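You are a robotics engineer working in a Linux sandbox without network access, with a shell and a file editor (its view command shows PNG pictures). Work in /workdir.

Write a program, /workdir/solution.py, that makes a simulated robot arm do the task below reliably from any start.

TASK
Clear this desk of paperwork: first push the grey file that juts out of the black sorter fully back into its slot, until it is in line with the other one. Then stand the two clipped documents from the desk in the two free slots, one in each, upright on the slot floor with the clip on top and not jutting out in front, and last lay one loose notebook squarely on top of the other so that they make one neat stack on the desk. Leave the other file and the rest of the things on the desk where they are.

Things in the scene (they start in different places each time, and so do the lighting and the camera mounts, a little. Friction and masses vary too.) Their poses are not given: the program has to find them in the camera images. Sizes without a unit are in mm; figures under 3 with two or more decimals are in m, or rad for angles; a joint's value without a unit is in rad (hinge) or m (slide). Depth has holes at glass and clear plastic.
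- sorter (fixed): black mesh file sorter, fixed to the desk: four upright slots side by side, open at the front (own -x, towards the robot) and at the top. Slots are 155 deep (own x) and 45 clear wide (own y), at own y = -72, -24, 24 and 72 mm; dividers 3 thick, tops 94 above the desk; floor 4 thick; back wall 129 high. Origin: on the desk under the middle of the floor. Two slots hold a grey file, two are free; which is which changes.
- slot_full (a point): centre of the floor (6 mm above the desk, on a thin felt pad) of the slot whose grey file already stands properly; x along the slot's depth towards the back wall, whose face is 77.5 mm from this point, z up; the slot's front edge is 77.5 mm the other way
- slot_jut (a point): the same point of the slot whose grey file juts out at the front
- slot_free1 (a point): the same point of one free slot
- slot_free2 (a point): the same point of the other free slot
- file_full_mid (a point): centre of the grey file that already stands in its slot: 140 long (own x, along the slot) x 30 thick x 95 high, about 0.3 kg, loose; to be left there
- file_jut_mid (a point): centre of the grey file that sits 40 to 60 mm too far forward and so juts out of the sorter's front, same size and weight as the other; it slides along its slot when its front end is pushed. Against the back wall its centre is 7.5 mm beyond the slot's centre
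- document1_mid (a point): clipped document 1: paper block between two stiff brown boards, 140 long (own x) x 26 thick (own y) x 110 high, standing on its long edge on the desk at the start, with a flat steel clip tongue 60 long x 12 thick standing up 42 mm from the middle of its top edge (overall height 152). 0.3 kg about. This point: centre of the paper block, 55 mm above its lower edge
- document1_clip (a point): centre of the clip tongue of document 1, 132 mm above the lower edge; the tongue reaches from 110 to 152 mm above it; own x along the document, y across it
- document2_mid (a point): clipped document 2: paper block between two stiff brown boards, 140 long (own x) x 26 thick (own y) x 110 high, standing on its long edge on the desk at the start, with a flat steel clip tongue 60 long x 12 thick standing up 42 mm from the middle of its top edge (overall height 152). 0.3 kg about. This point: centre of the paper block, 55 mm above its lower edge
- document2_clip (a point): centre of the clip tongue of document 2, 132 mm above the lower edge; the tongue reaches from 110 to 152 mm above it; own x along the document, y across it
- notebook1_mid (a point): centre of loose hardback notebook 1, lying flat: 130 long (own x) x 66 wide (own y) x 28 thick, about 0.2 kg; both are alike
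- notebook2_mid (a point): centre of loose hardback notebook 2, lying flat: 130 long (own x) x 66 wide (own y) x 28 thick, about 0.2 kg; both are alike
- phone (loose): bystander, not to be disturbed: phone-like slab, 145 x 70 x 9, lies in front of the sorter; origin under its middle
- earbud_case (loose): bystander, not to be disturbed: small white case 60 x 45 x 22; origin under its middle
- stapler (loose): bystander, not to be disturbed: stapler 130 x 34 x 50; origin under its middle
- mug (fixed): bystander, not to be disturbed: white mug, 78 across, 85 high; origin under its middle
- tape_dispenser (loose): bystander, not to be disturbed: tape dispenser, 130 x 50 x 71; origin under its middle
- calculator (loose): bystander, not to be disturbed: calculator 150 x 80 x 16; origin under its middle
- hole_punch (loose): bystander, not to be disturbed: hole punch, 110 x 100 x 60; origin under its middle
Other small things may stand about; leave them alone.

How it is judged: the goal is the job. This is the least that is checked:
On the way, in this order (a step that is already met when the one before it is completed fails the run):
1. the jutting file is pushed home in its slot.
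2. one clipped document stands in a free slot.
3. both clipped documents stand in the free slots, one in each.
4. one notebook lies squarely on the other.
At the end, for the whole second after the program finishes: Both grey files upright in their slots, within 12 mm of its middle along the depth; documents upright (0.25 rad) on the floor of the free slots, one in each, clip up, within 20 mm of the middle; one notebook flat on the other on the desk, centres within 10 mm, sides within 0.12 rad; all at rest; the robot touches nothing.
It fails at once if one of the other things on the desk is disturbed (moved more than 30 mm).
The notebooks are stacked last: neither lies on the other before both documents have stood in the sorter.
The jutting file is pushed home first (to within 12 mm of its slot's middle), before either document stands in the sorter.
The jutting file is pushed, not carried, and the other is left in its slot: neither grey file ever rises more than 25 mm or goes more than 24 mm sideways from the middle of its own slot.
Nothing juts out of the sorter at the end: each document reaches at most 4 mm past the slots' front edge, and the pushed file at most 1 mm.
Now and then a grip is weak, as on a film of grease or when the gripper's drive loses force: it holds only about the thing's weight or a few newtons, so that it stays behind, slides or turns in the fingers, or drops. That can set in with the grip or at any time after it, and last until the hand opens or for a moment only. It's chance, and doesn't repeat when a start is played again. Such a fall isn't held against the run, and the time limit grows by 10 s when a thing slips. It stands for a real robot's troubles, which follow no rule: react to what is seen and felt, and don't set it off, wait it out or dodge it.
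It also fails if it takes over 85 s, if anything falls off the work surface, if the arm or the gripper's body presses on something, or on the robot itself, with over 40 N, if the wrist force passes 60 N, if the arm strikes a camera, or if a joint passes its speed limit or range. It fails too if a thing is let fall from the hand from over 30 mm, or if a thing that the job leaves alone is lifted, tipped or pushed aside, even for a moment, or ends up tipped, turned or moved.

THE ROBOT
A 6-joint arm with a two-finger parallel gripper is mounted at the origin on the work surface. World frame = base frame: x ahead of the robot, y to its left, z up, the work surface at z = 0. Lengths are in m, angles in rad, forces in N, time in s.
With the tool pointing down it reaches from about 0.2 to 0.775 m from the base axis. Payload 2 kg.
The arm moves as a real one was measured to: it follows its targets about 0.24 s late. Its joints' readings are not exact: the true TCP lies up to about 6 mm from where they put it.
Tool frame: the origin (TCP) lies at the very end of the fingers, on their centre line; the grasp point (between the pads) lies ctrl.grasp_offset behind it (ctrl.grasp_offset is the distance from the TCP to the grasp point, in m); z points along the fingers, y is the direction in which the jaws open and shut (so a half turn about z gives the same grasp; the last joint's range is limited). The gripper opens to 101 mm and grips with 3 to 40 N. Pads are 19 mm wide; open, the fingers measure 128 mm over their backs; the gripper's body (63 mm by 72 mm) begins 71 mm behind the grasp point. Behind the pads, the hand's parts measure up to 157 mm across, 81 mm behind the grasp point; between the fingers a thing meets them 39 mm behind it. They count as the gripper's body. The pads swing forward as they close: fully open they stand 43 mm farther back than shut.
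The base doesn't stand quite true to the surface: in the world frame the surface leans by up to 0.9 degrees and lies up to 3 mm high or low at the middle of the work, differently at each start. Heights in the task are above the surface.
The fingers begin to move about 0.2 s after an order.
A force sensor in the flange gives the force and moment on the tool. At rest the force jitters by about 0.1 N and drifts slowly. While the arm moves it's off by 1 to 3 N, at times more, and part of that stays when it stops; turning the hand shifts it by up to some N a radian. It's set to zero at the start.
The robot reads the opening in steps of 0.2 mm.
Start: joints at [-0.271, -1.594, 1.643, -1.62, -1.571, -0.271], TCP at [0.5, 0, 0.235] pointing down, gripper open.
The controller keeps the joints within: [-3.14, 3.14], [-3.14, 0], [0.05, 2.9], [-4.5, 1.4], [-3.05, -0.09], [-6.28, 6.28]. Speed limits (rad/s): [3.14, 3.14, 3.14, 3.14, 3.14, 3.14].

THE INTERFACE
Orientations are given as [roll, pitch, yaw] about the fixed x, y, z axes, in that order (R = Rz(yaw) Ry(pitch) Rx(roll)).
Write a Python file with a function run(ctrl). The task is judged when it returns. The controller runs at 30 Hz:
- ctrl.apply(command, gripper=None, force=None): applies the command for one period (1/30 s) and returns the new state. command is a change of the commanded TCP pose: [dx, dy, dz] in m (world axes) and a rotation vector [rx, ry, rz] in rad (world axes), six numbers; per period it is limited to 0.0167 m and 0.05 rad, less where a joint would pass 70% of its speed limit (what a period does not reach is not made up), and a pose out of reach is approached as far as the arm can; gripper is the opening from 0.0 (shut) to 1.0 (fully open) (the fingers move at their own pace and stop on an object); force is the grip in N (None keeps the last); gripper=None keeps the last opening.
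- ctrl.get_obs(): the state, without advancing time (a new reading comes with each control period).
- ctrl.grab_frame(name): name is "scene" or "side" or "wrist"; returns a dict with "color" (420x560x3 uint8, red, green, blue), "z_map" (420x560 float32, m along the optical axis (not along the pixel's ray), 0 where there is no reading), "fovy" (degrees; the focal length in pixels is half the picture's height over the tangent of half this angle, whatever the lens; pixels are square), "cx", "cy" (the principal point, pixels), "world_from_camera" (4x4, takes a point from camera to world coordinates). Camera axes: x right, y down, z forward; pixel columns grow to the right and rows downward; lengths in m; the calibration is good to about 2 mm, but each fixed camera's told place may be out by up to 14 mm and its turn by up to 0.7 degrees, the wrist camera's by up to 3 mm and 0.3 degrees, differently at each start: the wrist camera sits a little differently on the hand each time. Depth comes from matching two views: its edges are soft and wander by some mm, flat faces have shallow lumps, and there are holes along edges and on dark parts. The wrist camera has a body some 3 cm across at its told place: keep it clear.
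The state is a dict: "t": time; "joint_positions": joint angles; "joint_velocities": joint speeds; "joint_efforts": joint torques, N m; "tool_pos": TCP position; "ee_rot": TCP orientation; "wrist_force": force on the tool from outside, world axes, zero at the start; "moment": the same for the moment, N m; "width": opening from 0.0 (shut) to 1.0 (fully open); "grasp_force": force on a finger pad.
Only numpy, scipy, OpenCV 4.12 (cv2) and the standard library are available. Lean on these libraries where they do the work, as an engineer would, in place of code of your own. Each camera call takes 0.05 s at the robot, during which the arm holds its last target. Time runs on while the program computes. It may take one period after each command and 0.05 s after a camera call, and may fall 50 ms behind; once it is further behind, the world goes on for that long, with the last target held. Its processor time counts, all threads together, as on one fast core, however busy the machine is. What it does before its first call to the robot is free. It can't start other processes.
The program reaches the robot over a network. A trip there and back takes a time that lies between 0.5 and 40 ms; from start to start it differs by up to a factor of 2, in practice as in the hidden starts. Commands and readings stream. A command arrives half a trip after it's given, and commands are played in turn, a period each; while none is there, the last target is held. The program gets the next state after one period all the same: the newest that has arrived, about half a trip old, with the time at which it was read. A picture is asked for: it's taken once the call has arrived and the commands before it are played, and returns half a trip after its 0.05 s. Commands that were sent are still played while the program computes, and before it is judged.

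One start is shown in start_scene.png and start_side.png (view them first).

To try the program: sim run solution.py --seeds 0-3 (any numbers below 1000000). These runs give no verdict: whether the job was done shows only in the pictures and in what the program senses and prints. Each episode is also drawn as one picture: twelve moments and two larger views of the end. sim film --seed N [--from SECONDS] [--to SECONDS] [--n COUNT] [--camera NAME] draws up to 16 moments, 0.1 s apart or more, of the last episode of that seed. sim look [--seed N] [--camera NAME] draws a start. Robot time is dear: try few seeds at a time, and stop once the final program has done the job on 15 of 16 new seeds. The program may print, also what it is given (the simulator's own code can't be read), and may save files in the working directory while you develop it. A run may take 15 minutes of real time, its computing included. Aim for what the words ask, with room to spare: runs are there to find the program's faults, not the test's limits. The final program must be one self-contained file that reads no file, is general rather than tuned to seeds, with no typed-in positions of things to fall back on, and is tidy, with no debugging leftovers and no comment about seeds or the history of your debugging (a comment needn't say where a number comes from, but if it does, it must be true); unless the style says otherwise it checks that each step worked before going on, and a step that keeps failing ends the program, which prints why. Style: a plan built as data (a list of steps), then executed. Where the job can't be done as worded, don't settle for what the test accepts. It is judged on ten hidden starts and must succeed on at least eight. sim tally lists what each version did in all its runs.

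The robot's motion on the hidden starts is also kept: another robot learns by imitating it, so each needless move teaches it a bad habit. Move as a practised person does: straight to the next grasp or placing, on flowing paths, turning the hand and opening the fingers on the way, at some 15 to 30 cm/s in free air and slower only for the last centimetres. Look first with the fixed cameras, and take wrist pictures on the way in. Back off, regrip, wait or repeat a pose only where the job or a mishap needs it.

View /workdir/start_scene.png

View /workdir/start_side.png

```bash
cd /workdir; ls -la; sim --help; sim run --help; sim look --help; sim film --help; nproc; python3 -V; python3 -c "import matplotlib"
```

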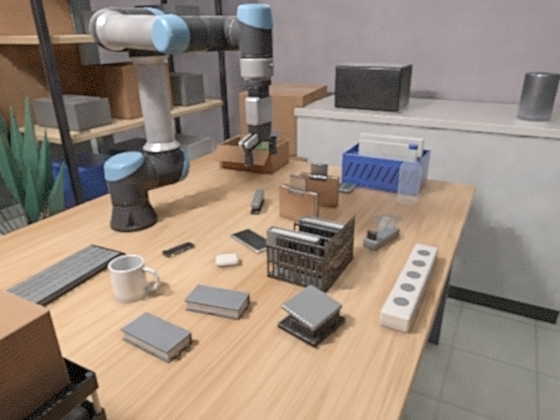

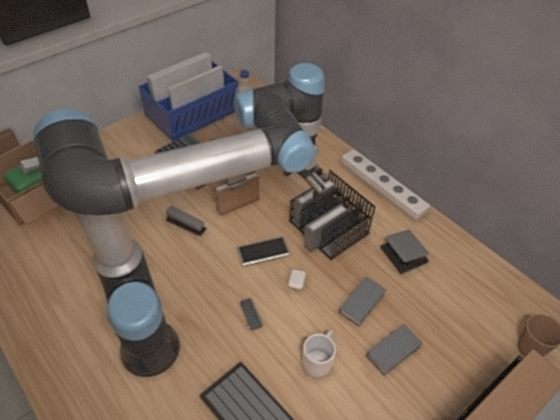

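```text
total 684
drwxr-xr-x  3 agent agent   4096 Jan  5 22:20 .
drwxr-xr-x 23 root  root    4096 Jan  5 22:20 ..
drwxr-xr-x  2 agent agent   4096 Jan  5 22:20 pics
-rw-r--r--  1 agent agent 356191 Jan  1  1970 start_scene.png
-rw-r--r--  1 agent agent 327730 Jan  1  1970 start_side.png
usage: sim [-h] {run,look,film,tally} ...

positional arguments:
  {run,look,film,tally}

options:
  -h, --help            show this help message and exit
usage: sim run [-h] [--seeds SEEDS] [--film] program

positional arguments:
  program

options:
  -h, --help     show this help message and exit
  --seeds SEEDS
  --film
usage: sim look [-h] [--seed SEED] [--camera CAMERA]

options:
  -h, --help       show this help message and exit
  --seed SEED
  --camera CAMERA
usage: sim film [-h] [--seed SEED] [--from START] [--to STOP] [--n N]
                [--camera CAMERA]

options:
  -h, --help       show this help message and exit
  --seed SEED
  --from START
  --to STOP
  --n N
  --camera CAMERA
4
Python 3.13.15
Traceback (most recent call last):
  File "<string>", line 1, in <module>
    import matplotlib
ModuleNotFoundError: No module named 'matplotlib'
```

```bash
cd /workdir; mkdir -p data; cat > cap.py <<'E'
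import numpy as np, pickle, time, os
def run(ctrl):
    d={n:ctrl.grab_frame(n) for n in ("scene","side","wrist")}
    d['obs']=ctrl.get_obs()
    k=len(os.listdir('/workdir/data'))
    pickle.dump(d,open(f'/workdir/data/s{time.time_ns()}.pkl','wb'))
    print(ctrl.grasp_offset, [a for a in dir(ctrl) if a[0]!='_'])
    print(d['obs'])
    for n in ("scene","side","wrist"):
        print(n,{k:v for k,v in d[n].items() if k not in('color','z_map')})
E
time sim run cap.py --seeds 0-1; ls data pics
```

```text
seed 0: ran (1.47 s)
  peaks (forces smoothed over 0.04 s; joint_speed as a share of its limit): {'wrist_N': 0.02, 'joint_speed': 0.0}
  printed:
    0.015 ['Unreachable', 'apply', 'get_obs', 'grab_frame', 'grasp_offset']
    {'t': 0.175, 'joint_positions': array([-0.27132 , -1.5939  ,  1.643388, -1.620336, -1.570812, -0.271284]), 'joint_velocities': array([ 0.00019165, -0.00060082,  0.00081625, -0.00064372,  0.0004575 ,
           -0.00096011]), 'joint_efforts': array([-1.54208506e-01, -2.13196834e+01, -2.25339477e+01, -2.40571761e+00,
           -3.32813663e-02,  9.85777761e-03]), 'tool_pos': array([ 5.00007916e-01, -9.38255095e-06,  2.35003366e-01]), 'ee_rot': array([ 3.14156371e+00, -4.55834646e-05, -3.59997452e-05]), 'wrist_force': array([0.05242522, 0.11918704, 0.04522587]), 'moment': array([0.00632672, 0.00411706, 0.00584126]), 'grasp_force': 0.0, 'width': 0.9999801587301587}
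    scene {'fovy': 52.912314305071575, 'cx': 284.87834336371185, 'cy': 212.53579662629193, 'world_from_camera': array([[ 0.88329103,  0.18435967, -0.43105507,  1.02836715],
           [ 0.46881055, -0.34009193,  0.81520191, -0.87888101],
           [ 0.003692  , -0.92214369, -0.38682991,  0.5743563 ],
           [ 0.        ,  0.        ,  0.        ,  1.        ]])}
    side {'fovy': 43.86868454995243, 'cx': 277.9934366332525, 'cy': 208.49417254547384, 'world_from_camera': array([[ 0.76382195, -0.48130959,  0.43001989, -0.1400632 ],
           [-0.64538886, -0.56232219,  0.51697869, -0.69981041],
           [-0.00701707, -0.67240972, -0.74014588,  1.22519506],
           [ 0.        ,  0.        ,  0.        ,  1.        ]])}
    wrist {'fovy': 66.99014146962638, 'cx': 275.8780824432225, 'cy': 208.7420673964677, 'world_from_camera': array([[ 1.11818434e-03, -9.27529336e-01, -3.73748687e-01,
             5.83322271e-01],
           [-9.99999267e-01, -1.21040028e-03,  1.20354737e-05,
             9.69668587e-03],
           [-4.63548769e-04,  3.73748399e-01, -9.27530010e-01,
             4.08814583e-01],
           [ 0.00000000e+00,  0.00000000e+00,  0.00000000e+00,
             1.00000000e+00]])}
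seed 1: ran (1.48 s)
  peaks (forces smoothed over 0.04 s; joint_speed as a share of its limit): {'wrist_N': 0.02, 'joint_speed': 0.0}
  printed:
    0.015 ['Unreachable', 'apply', 'get_obs', 'grab_frame', 'grasp_offset']
    {'t': 0.1833, 'joint_positions': array([-0.271356, -1.593912,  1.643388, -1.620312, -1.570788, -0.27132 ]), 'joint_velocities': array([ 0.00039092,  0.00029136,  0.00068106, -0.00055028,  0.0002549 ,
            0.00010136]), 'joint_efforts': array([ -0.12069323, -20.93527445, -22.53172823,  -2.4511141 ,
            -0.05139559,   0.04584027]), 'tool_pos': array([ 5.00001518e-01, -1.72948559e-05,  2.35006746e-01]), 'ee_rot': array([ 3.14159004e+00, -4.04534880e-05, -3.59997820e-05]), 'wrist_force': array([0.09420274, 0.10144756, 0.1135115 ]), 'moment': array([-0.00599066, -0.00113573, -0.00223096]), 'grasp_force': 0.0, 'width': 0.9999801587301587}
    scene {'fovy': 52.912314305071575, 'cx': 284.87834336371185, 'cy': 212.53579662629193, 'world_from_camera': array([[ 8.83938144e-01,  1.68062016e-01, -4.36358242e-01,
             1.04105261e+00],
           [ 4.67603200e-01, -3.19248402e-01,  8.24274048e-01,
            -8.92693574e-01],
           [-7.77512857e-04, -9.32649782e-01, -3.60782176e-01,
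             5.28082425e-01],
           [ 0.00000000e+00,  0.00000000e+00,  0.00000000e+00,
             1.00000000e+00]])}
    side {'fovy': 43.86868454995243, 'cx': 277.9934366332525, 'cy': 208.49417254547384, 'world_from_camera': array([[ 0.74311099, -0.51996889,  0.42121066, -0.12507764],
           [-0.66856997, -0.55029914,  0.50018502, -0.67503115],
           [-0.02828879, -0.65330178, -0.75656892,  1.2528794 ],
           [ 0.        ,  0.        ,  0.        ,  1.        ]])}
    wrist {'fovy': 66.99014146962638, 'cx': 275.8780824432225, 'cy': 208.7420673964677, 'world_from_camera': array([[ 1.11822397e-03, -9.27529427e-01, -3.73748459e-01,
             5.83322089e-01],
           [-9.99999267e-01, -1.21049224e-03,  1.21579528e-05,
             9.69602054e-03],
           [-4.63696468e-04,  3.73748172e-01, -9.27530101e-01,
             4.08814316e-01],
           [ 0.00000000e+00,  0.00000000e+00,  0.00000000e+00,
             1.00000000e+00]])}
2 run
data:
s1799187870024779177.pkl
s1799187870049177004.pkl

pics:

real	0m2.641s
user	0m0.024s
sys	0m0.004s
```

```bash
cd /workdir; rm data/*; sed -i '/print/d;/for n in ("scene","side","wrist"):$/d' cap.py; cat cap.py; for s in 0 1 2 3 4 5 6 7 8 9 10 11; do sim run cap.py --seeds $s >/dev/null; mv data/s1???????*.pkl data/start$s.pkl; done; ls data
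cat > viz.py <<'E'
import numpy as np, cv2, pickle
def cloud(f):
    z=f['z_map'];h,w=z.shape;fo=h/2/np.tan(np.radians(f['fovy'])/2)
    u,v=np.meshgrid(np.arange(w),np.arange(h))
    P=np.stack([(u-f['cx'])*z/fo,(v-f['cy'])*z/fo,z],-1)
    T=f['world_from_camera'];return P@T[:3,:3].T+T[:3,3], z>0
def top(P,C,res=.002,x=(0.1,.95),y=(-.6,.6),zm=.17):
    m=(P[:,0]>x[0])&(P[:,0]<x[1])&(P[:,1]>y[0])&(P[:,1]<y[1])&(P[:,2]<zm+.03)&(P[:,2]>-.03)
    P=P[m];C=C[m];o=np.argsort(P[:,2]);P=P[o];C=C[o]
    H=int((x[1]-x[0])/res)+1;W=int((y[1]-y[0])/res)+1
    r=((x[1]-P[:,0])/res).astype(int);c=((y[1]-P[:,1])/res).astype(int)
    I=np.zeros((H,W,3),np.uint8);I[r,c]=C[:,::-1]
    Z=np.zeros((H,W,3),np.uint8);Z[r,c]=cv2.applyColorMap(np.clip((P[:,2]+.01)/(zm+.01)*255,0,255).astype(np.uint8)[:,None],cv2.COLORMAP_TURBO)[:,0]
    return I,Z
def hz(f,zm=.17):
    P,m=cloud(f);Z=cv2.applyColorMap(np.clip((P[...,2]+.01)/(zm+.01)*255,0,255).astype(np.uint8),cv2.COLORMAP_TURBO);Z[~m]=0;return Z
E
python3 -c "
from viz import *
D=[pickle.load(open(f'data/start{s}.pkl','rb')) for s in range(12)]
for n in ('scene','side'):
  cv2.imwrite(f'pics/{n}_all.png',np.vstack([np.hstack([D[r*3+c][n]['color'][...,::-1] for c in range(3)]) for r in range(4)]))
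d=D[0]
cv2.imwrite('pics/a.png',np.vstack([np.hstack([d[n]['color'][...,::-1] for n in ('scene','side','wrist')]),np.hstack([hz(d[n]) for n in ('scene','side','wrist')])]))
"
```

View /workdir/pics/a.png

View /workdir/pics/side_all.png

View /workdir/pics/scene_all.png

```text
import numpy as np, pickle, time, os
def run(ctrl):
    d={n:ctrl.grab_frame(n) for n in ("scene","side","wrist")}
    d['obs']=ctrl.get_obs()
    k=len(os.listdir('/workdir/data'))
    pickle.dump(d,open(f'/workdir/data/s{time.time_ns()}.pkl','wb'))
start0.pkl
start1.pkl
start10.pkl
start11.pkl
start2.pkl
start3.pkl
start4.pkl
start5.pkl
start6.pkl
start7.pkl
start8.pkl
start9.pkl
```

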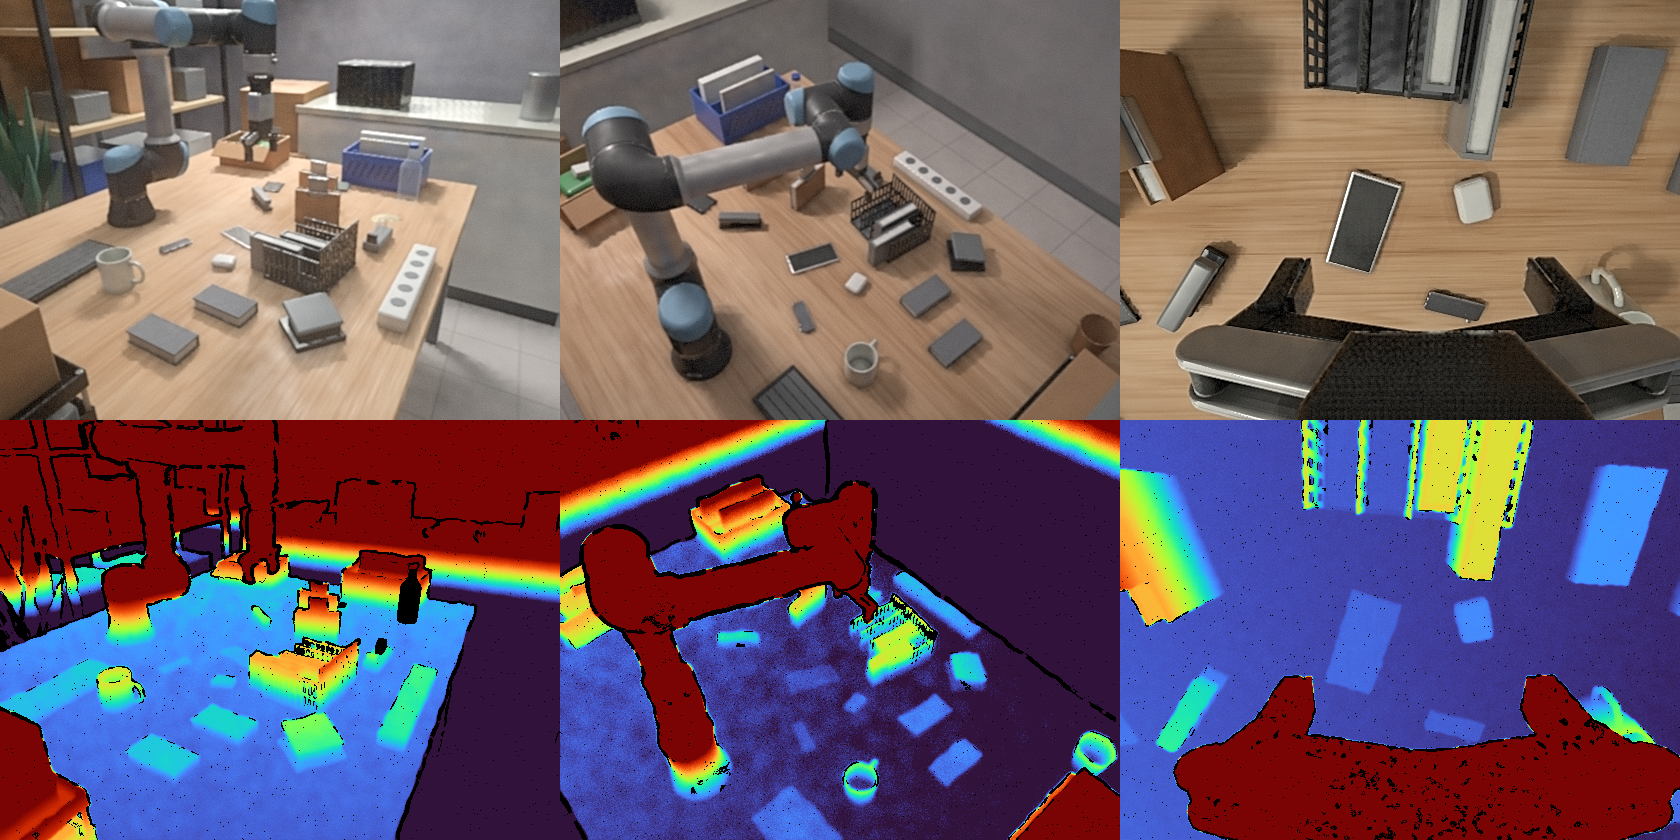

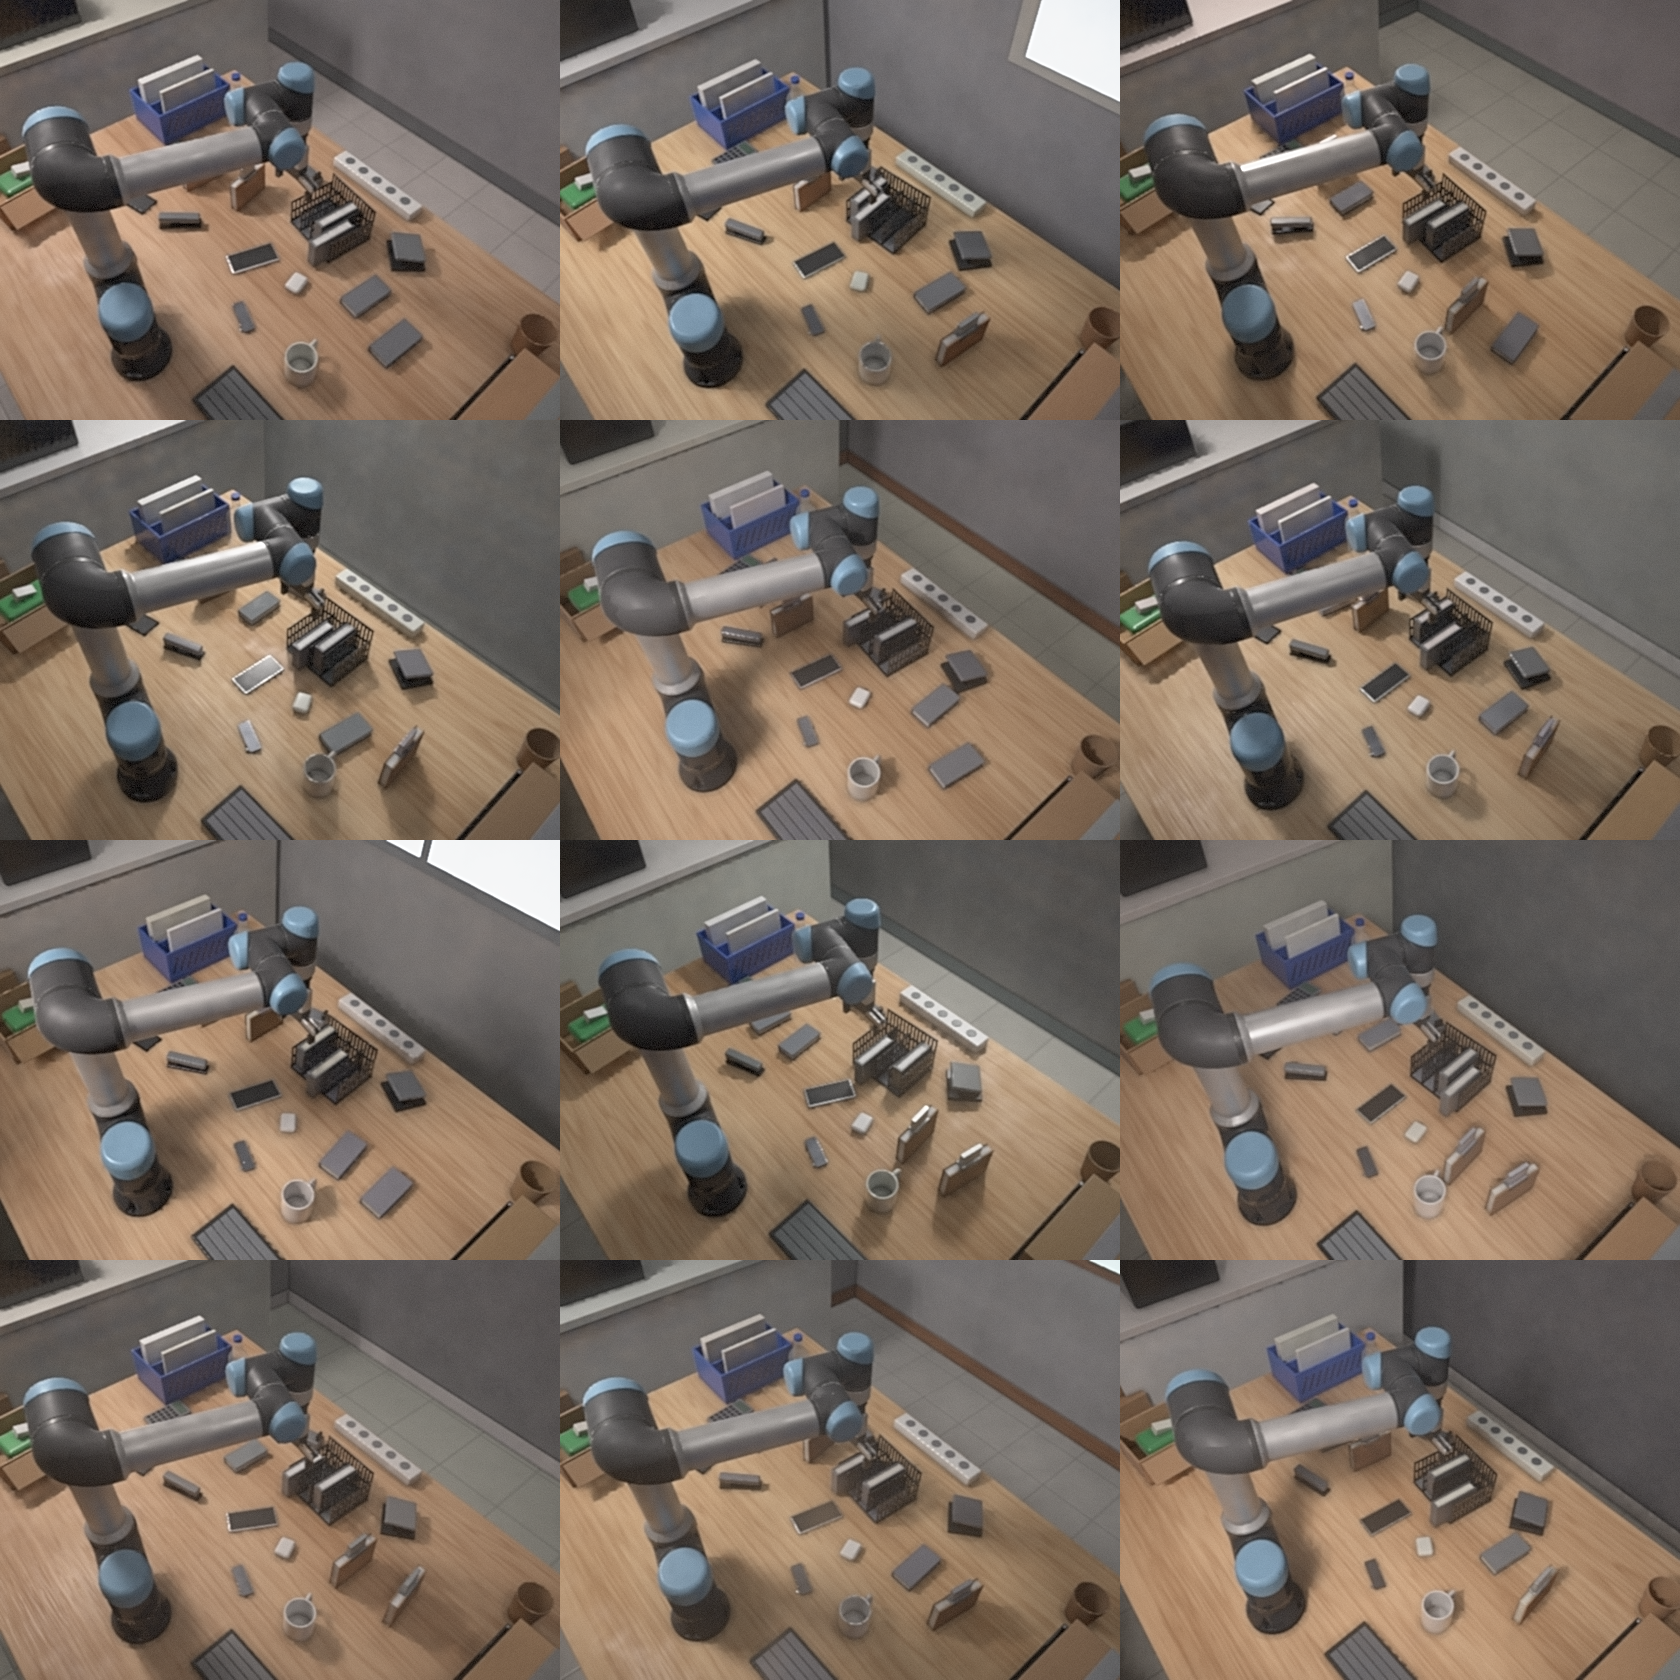

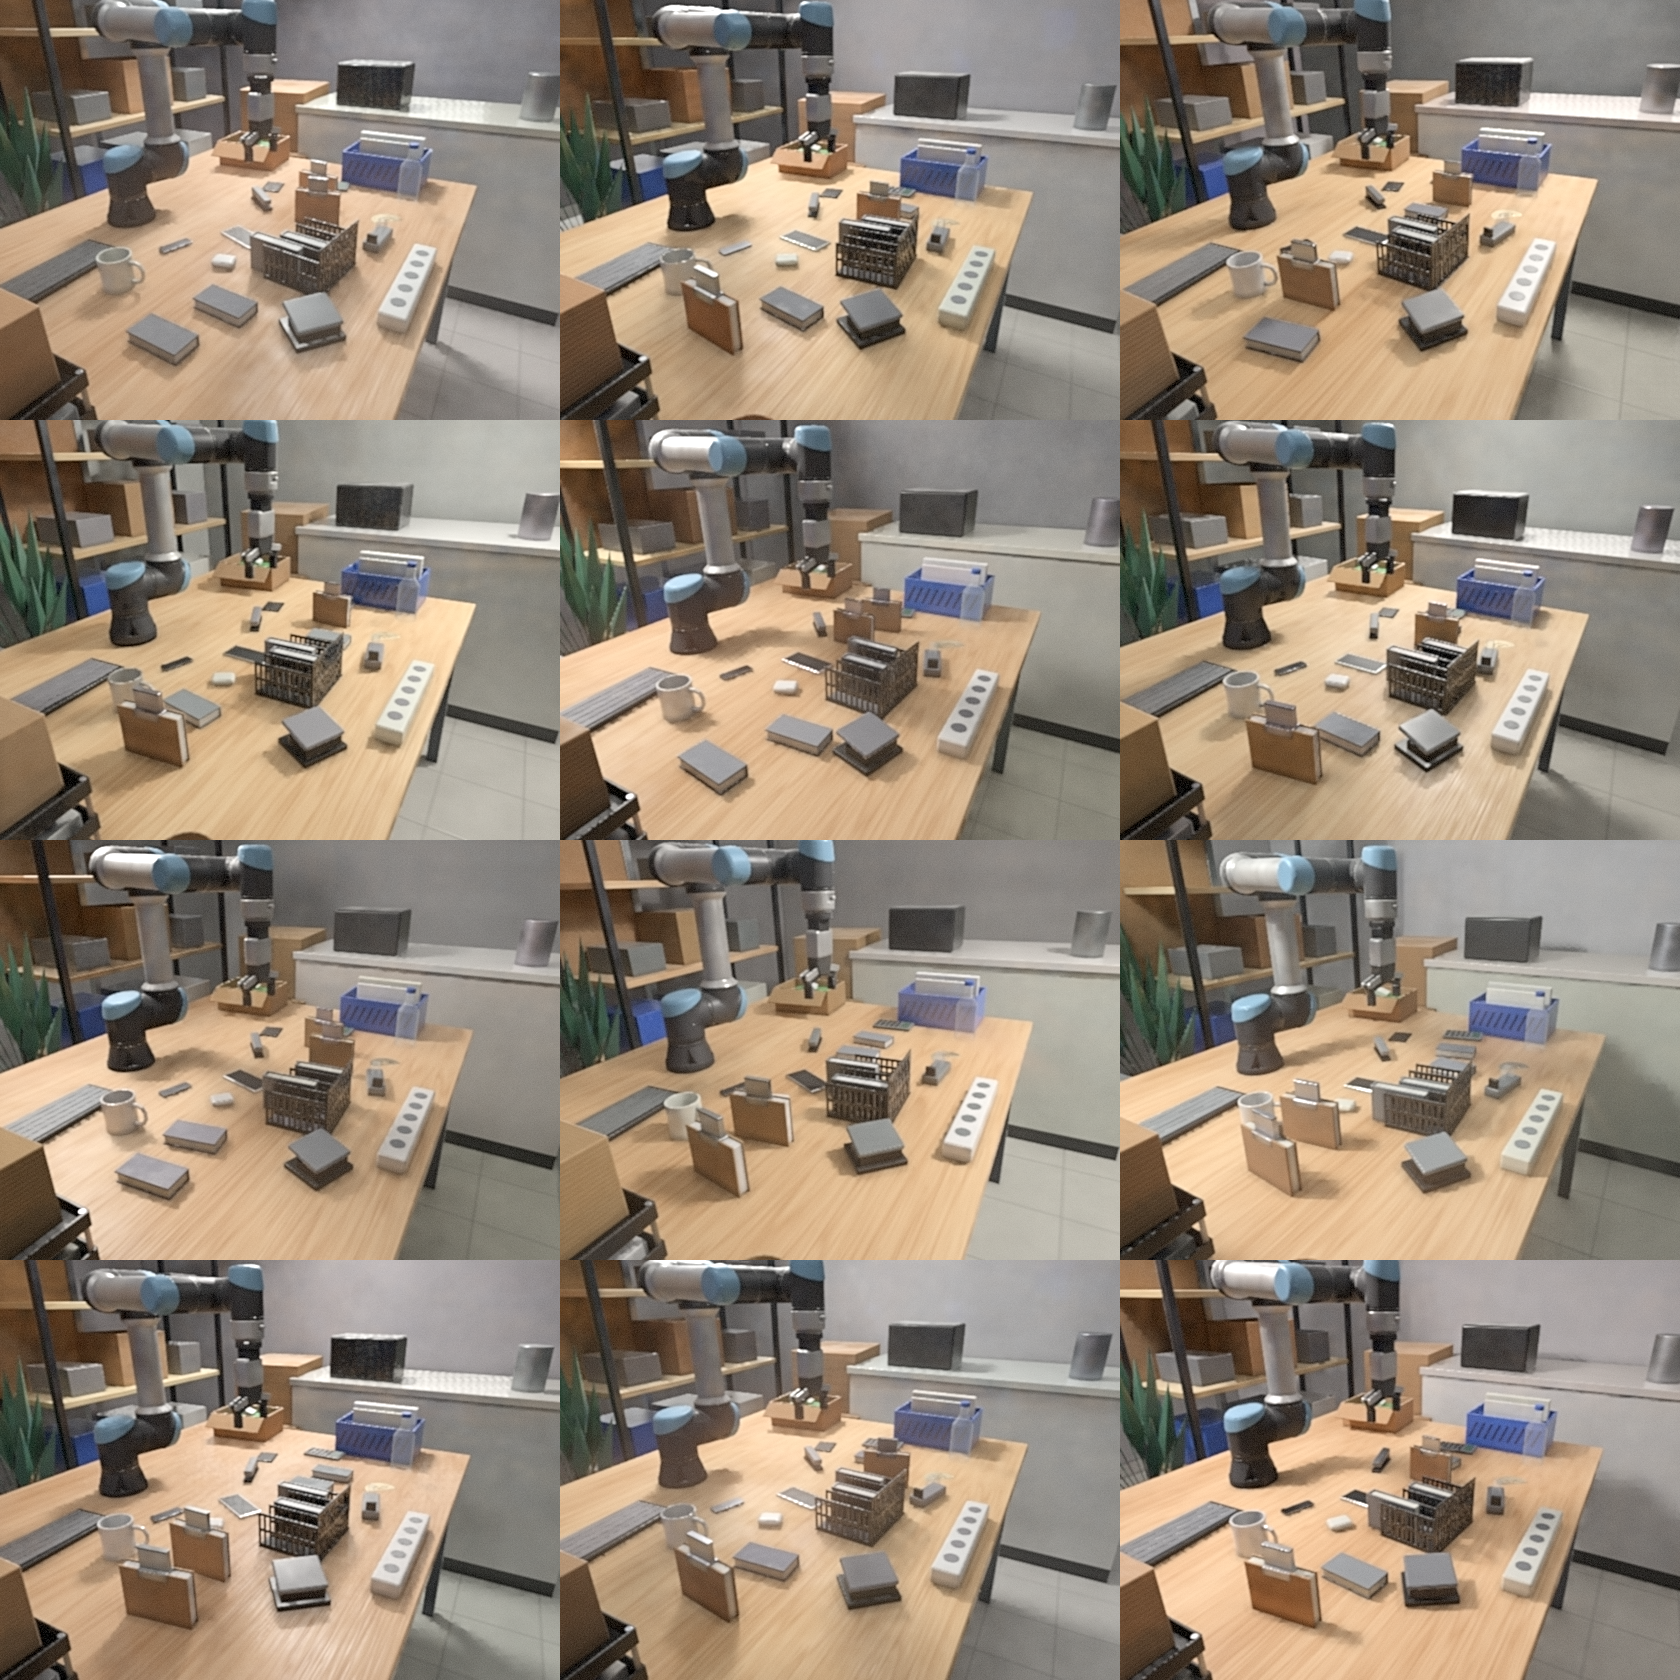

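```bash
cd /workdir; cat >> viz.py <<'E'
def level(f):
    P,m=cloud(f);Q=P[m];C=f['color'][m]
    s=Q[(Q[:,0]>.15)&(Q[:,0]<.8)&(abs(Q[:,1])<.5)&(abs(Q[:,2])<.05)]
    c=np.array([0,0,np.median(s[:,2])])
    for t in (.015,.008,.005,.003):
        A=np.c_[s[:,:2],np.ones(len(s))];k=abs(A@c-s[:,2])<t;c=np.linalg.lstsq(A[k],s[k,2],rcond=None)[0]
    r=A@c-s[:,2]
    Q=Q.copy();Q[:,2]-=Q[:,:2]@c[:2]+c[2]
    return Q,C,c,r[abs(r)<.008].std()
E
python3 -c "
from viz import *
np.set_printoptions(precision=4,suppress=True)
D=[pickle.load(open(f'data/start{s}.pkl','rb')) for s in range(12)]
n='wrist'
cv2.imwrite(f'pics/{n}_all.png',np.vstack([np.hstack([D[r*3+c][n]['color'][...,::-1] for c in range(3)]) for r in range(4)]))
for d in D:
  print([ (np.r_[level(d[n])[2][:2],level(d[n])[2]@[.5,0,1]],round(float(level(d[n])[3]),4)) for n in ('scene','side','wrist')])
rows=[]
for s in (0,2):
  T=[top(*level(D[s][n])[:2]) for n in ('scene','side','wrist')]
  rows+= [np.hstack([t[0] for t in T]),np.hstack([t[1] for t in T])]
cv2.imwrite('pics/a.png',np.vstack(rows))
"
```

View /workdir/pics/a.png

View /workdir/pics/wrist_all.png

```text
[(array([-0.0084,  0.0179,  0.0203]), 0.0021), (array([-0.0102,  0.014 , -0.0053]), 0.0032), (array([-0.0019,  0.0167,  0.0015]), 0.0018)]
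[(array([-0.0101,  0.0064, -0.0021]), 0.0021), (array([-0.0177, -0.0023, -0.0081]), 0.0033), (array([-0.0141,  0.0045, -0.0011]), 0.0018)]
[(array([0.0021, 0.0216, 0.0034]), 0.002), (array([0.0119, 0.0162, 0.005 ]), 0.0033), (array([ 0.0021,  0.0119, -0.003 ]), 0.0018)]
[(array([ 0.017 ,  0.0003, -0.0131]), 0.002), (array([ 0.0177, -0.0059, -0.0131]), 0.0033), (array([ 0.0129,  0.0109, -0.0022]), 0.0018)]
[(array([-0.0155, -0.0015,  0.0118]), 0.0021), (array([-0.0135,  0.0043, -0.0033]), 0.0032), (array([-0.0109,  0.0027, -0.0021]), 0.0018)]
[(array([-0.0052,  0.0087, -0.0034]), 0.0021), (array([0.0041, 0.02  , 0.0024]), 0.0033), (array([-0.0006,  0.0164, -0.0046]), 0.0017)]
[(array([-0.0061,  0.0037,  0.0067]), 0.0021), (array([-0.0028,  0.0026,  0.0124]), 0.0032), (array([-0.0129,  0.0083,  0.004 ]), 0.0017)]
[(array([0.0002, 0.0164, 0.0066]), 0.002), (array([ 0.0055,  0.0133, -0.0001]), 0.0033), (array([0.0033, 0.0157, 0.0001]), 0.0019)]
[(array([ 0.0006, -0.0091, -0.0135]), 0.002), (array([-0.0077, -0.0072, -0.0021]), 0.0034), (array([-0.0065, -0.0001, -0.0008]), 0.0019)]
[(array([-0.0064,  0.004 ,  0.0061]), 0.0021), (array([-0.0151,  0.0039, -0.011 ]), 0.0033), (array([-0.0075, -0.0022, -0.001 ]), 0.0018)]
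[(array([-0.0054,  0.0113,  0.0064]), 0.002), (array([-0.014 ,  0.0145, -0.0002]), 0.0033), (array([-0.0107,  0.0124, -0.0026]), 0.0018)]
[(array([ 0.0002, -0.0076, -0.0047]), 0.002), (array([ 0.0071, -0.0014,  0.0072]), 0.0033), (array([ 0.0046, -0.005 , -0.0032]), 0.0019)]
```

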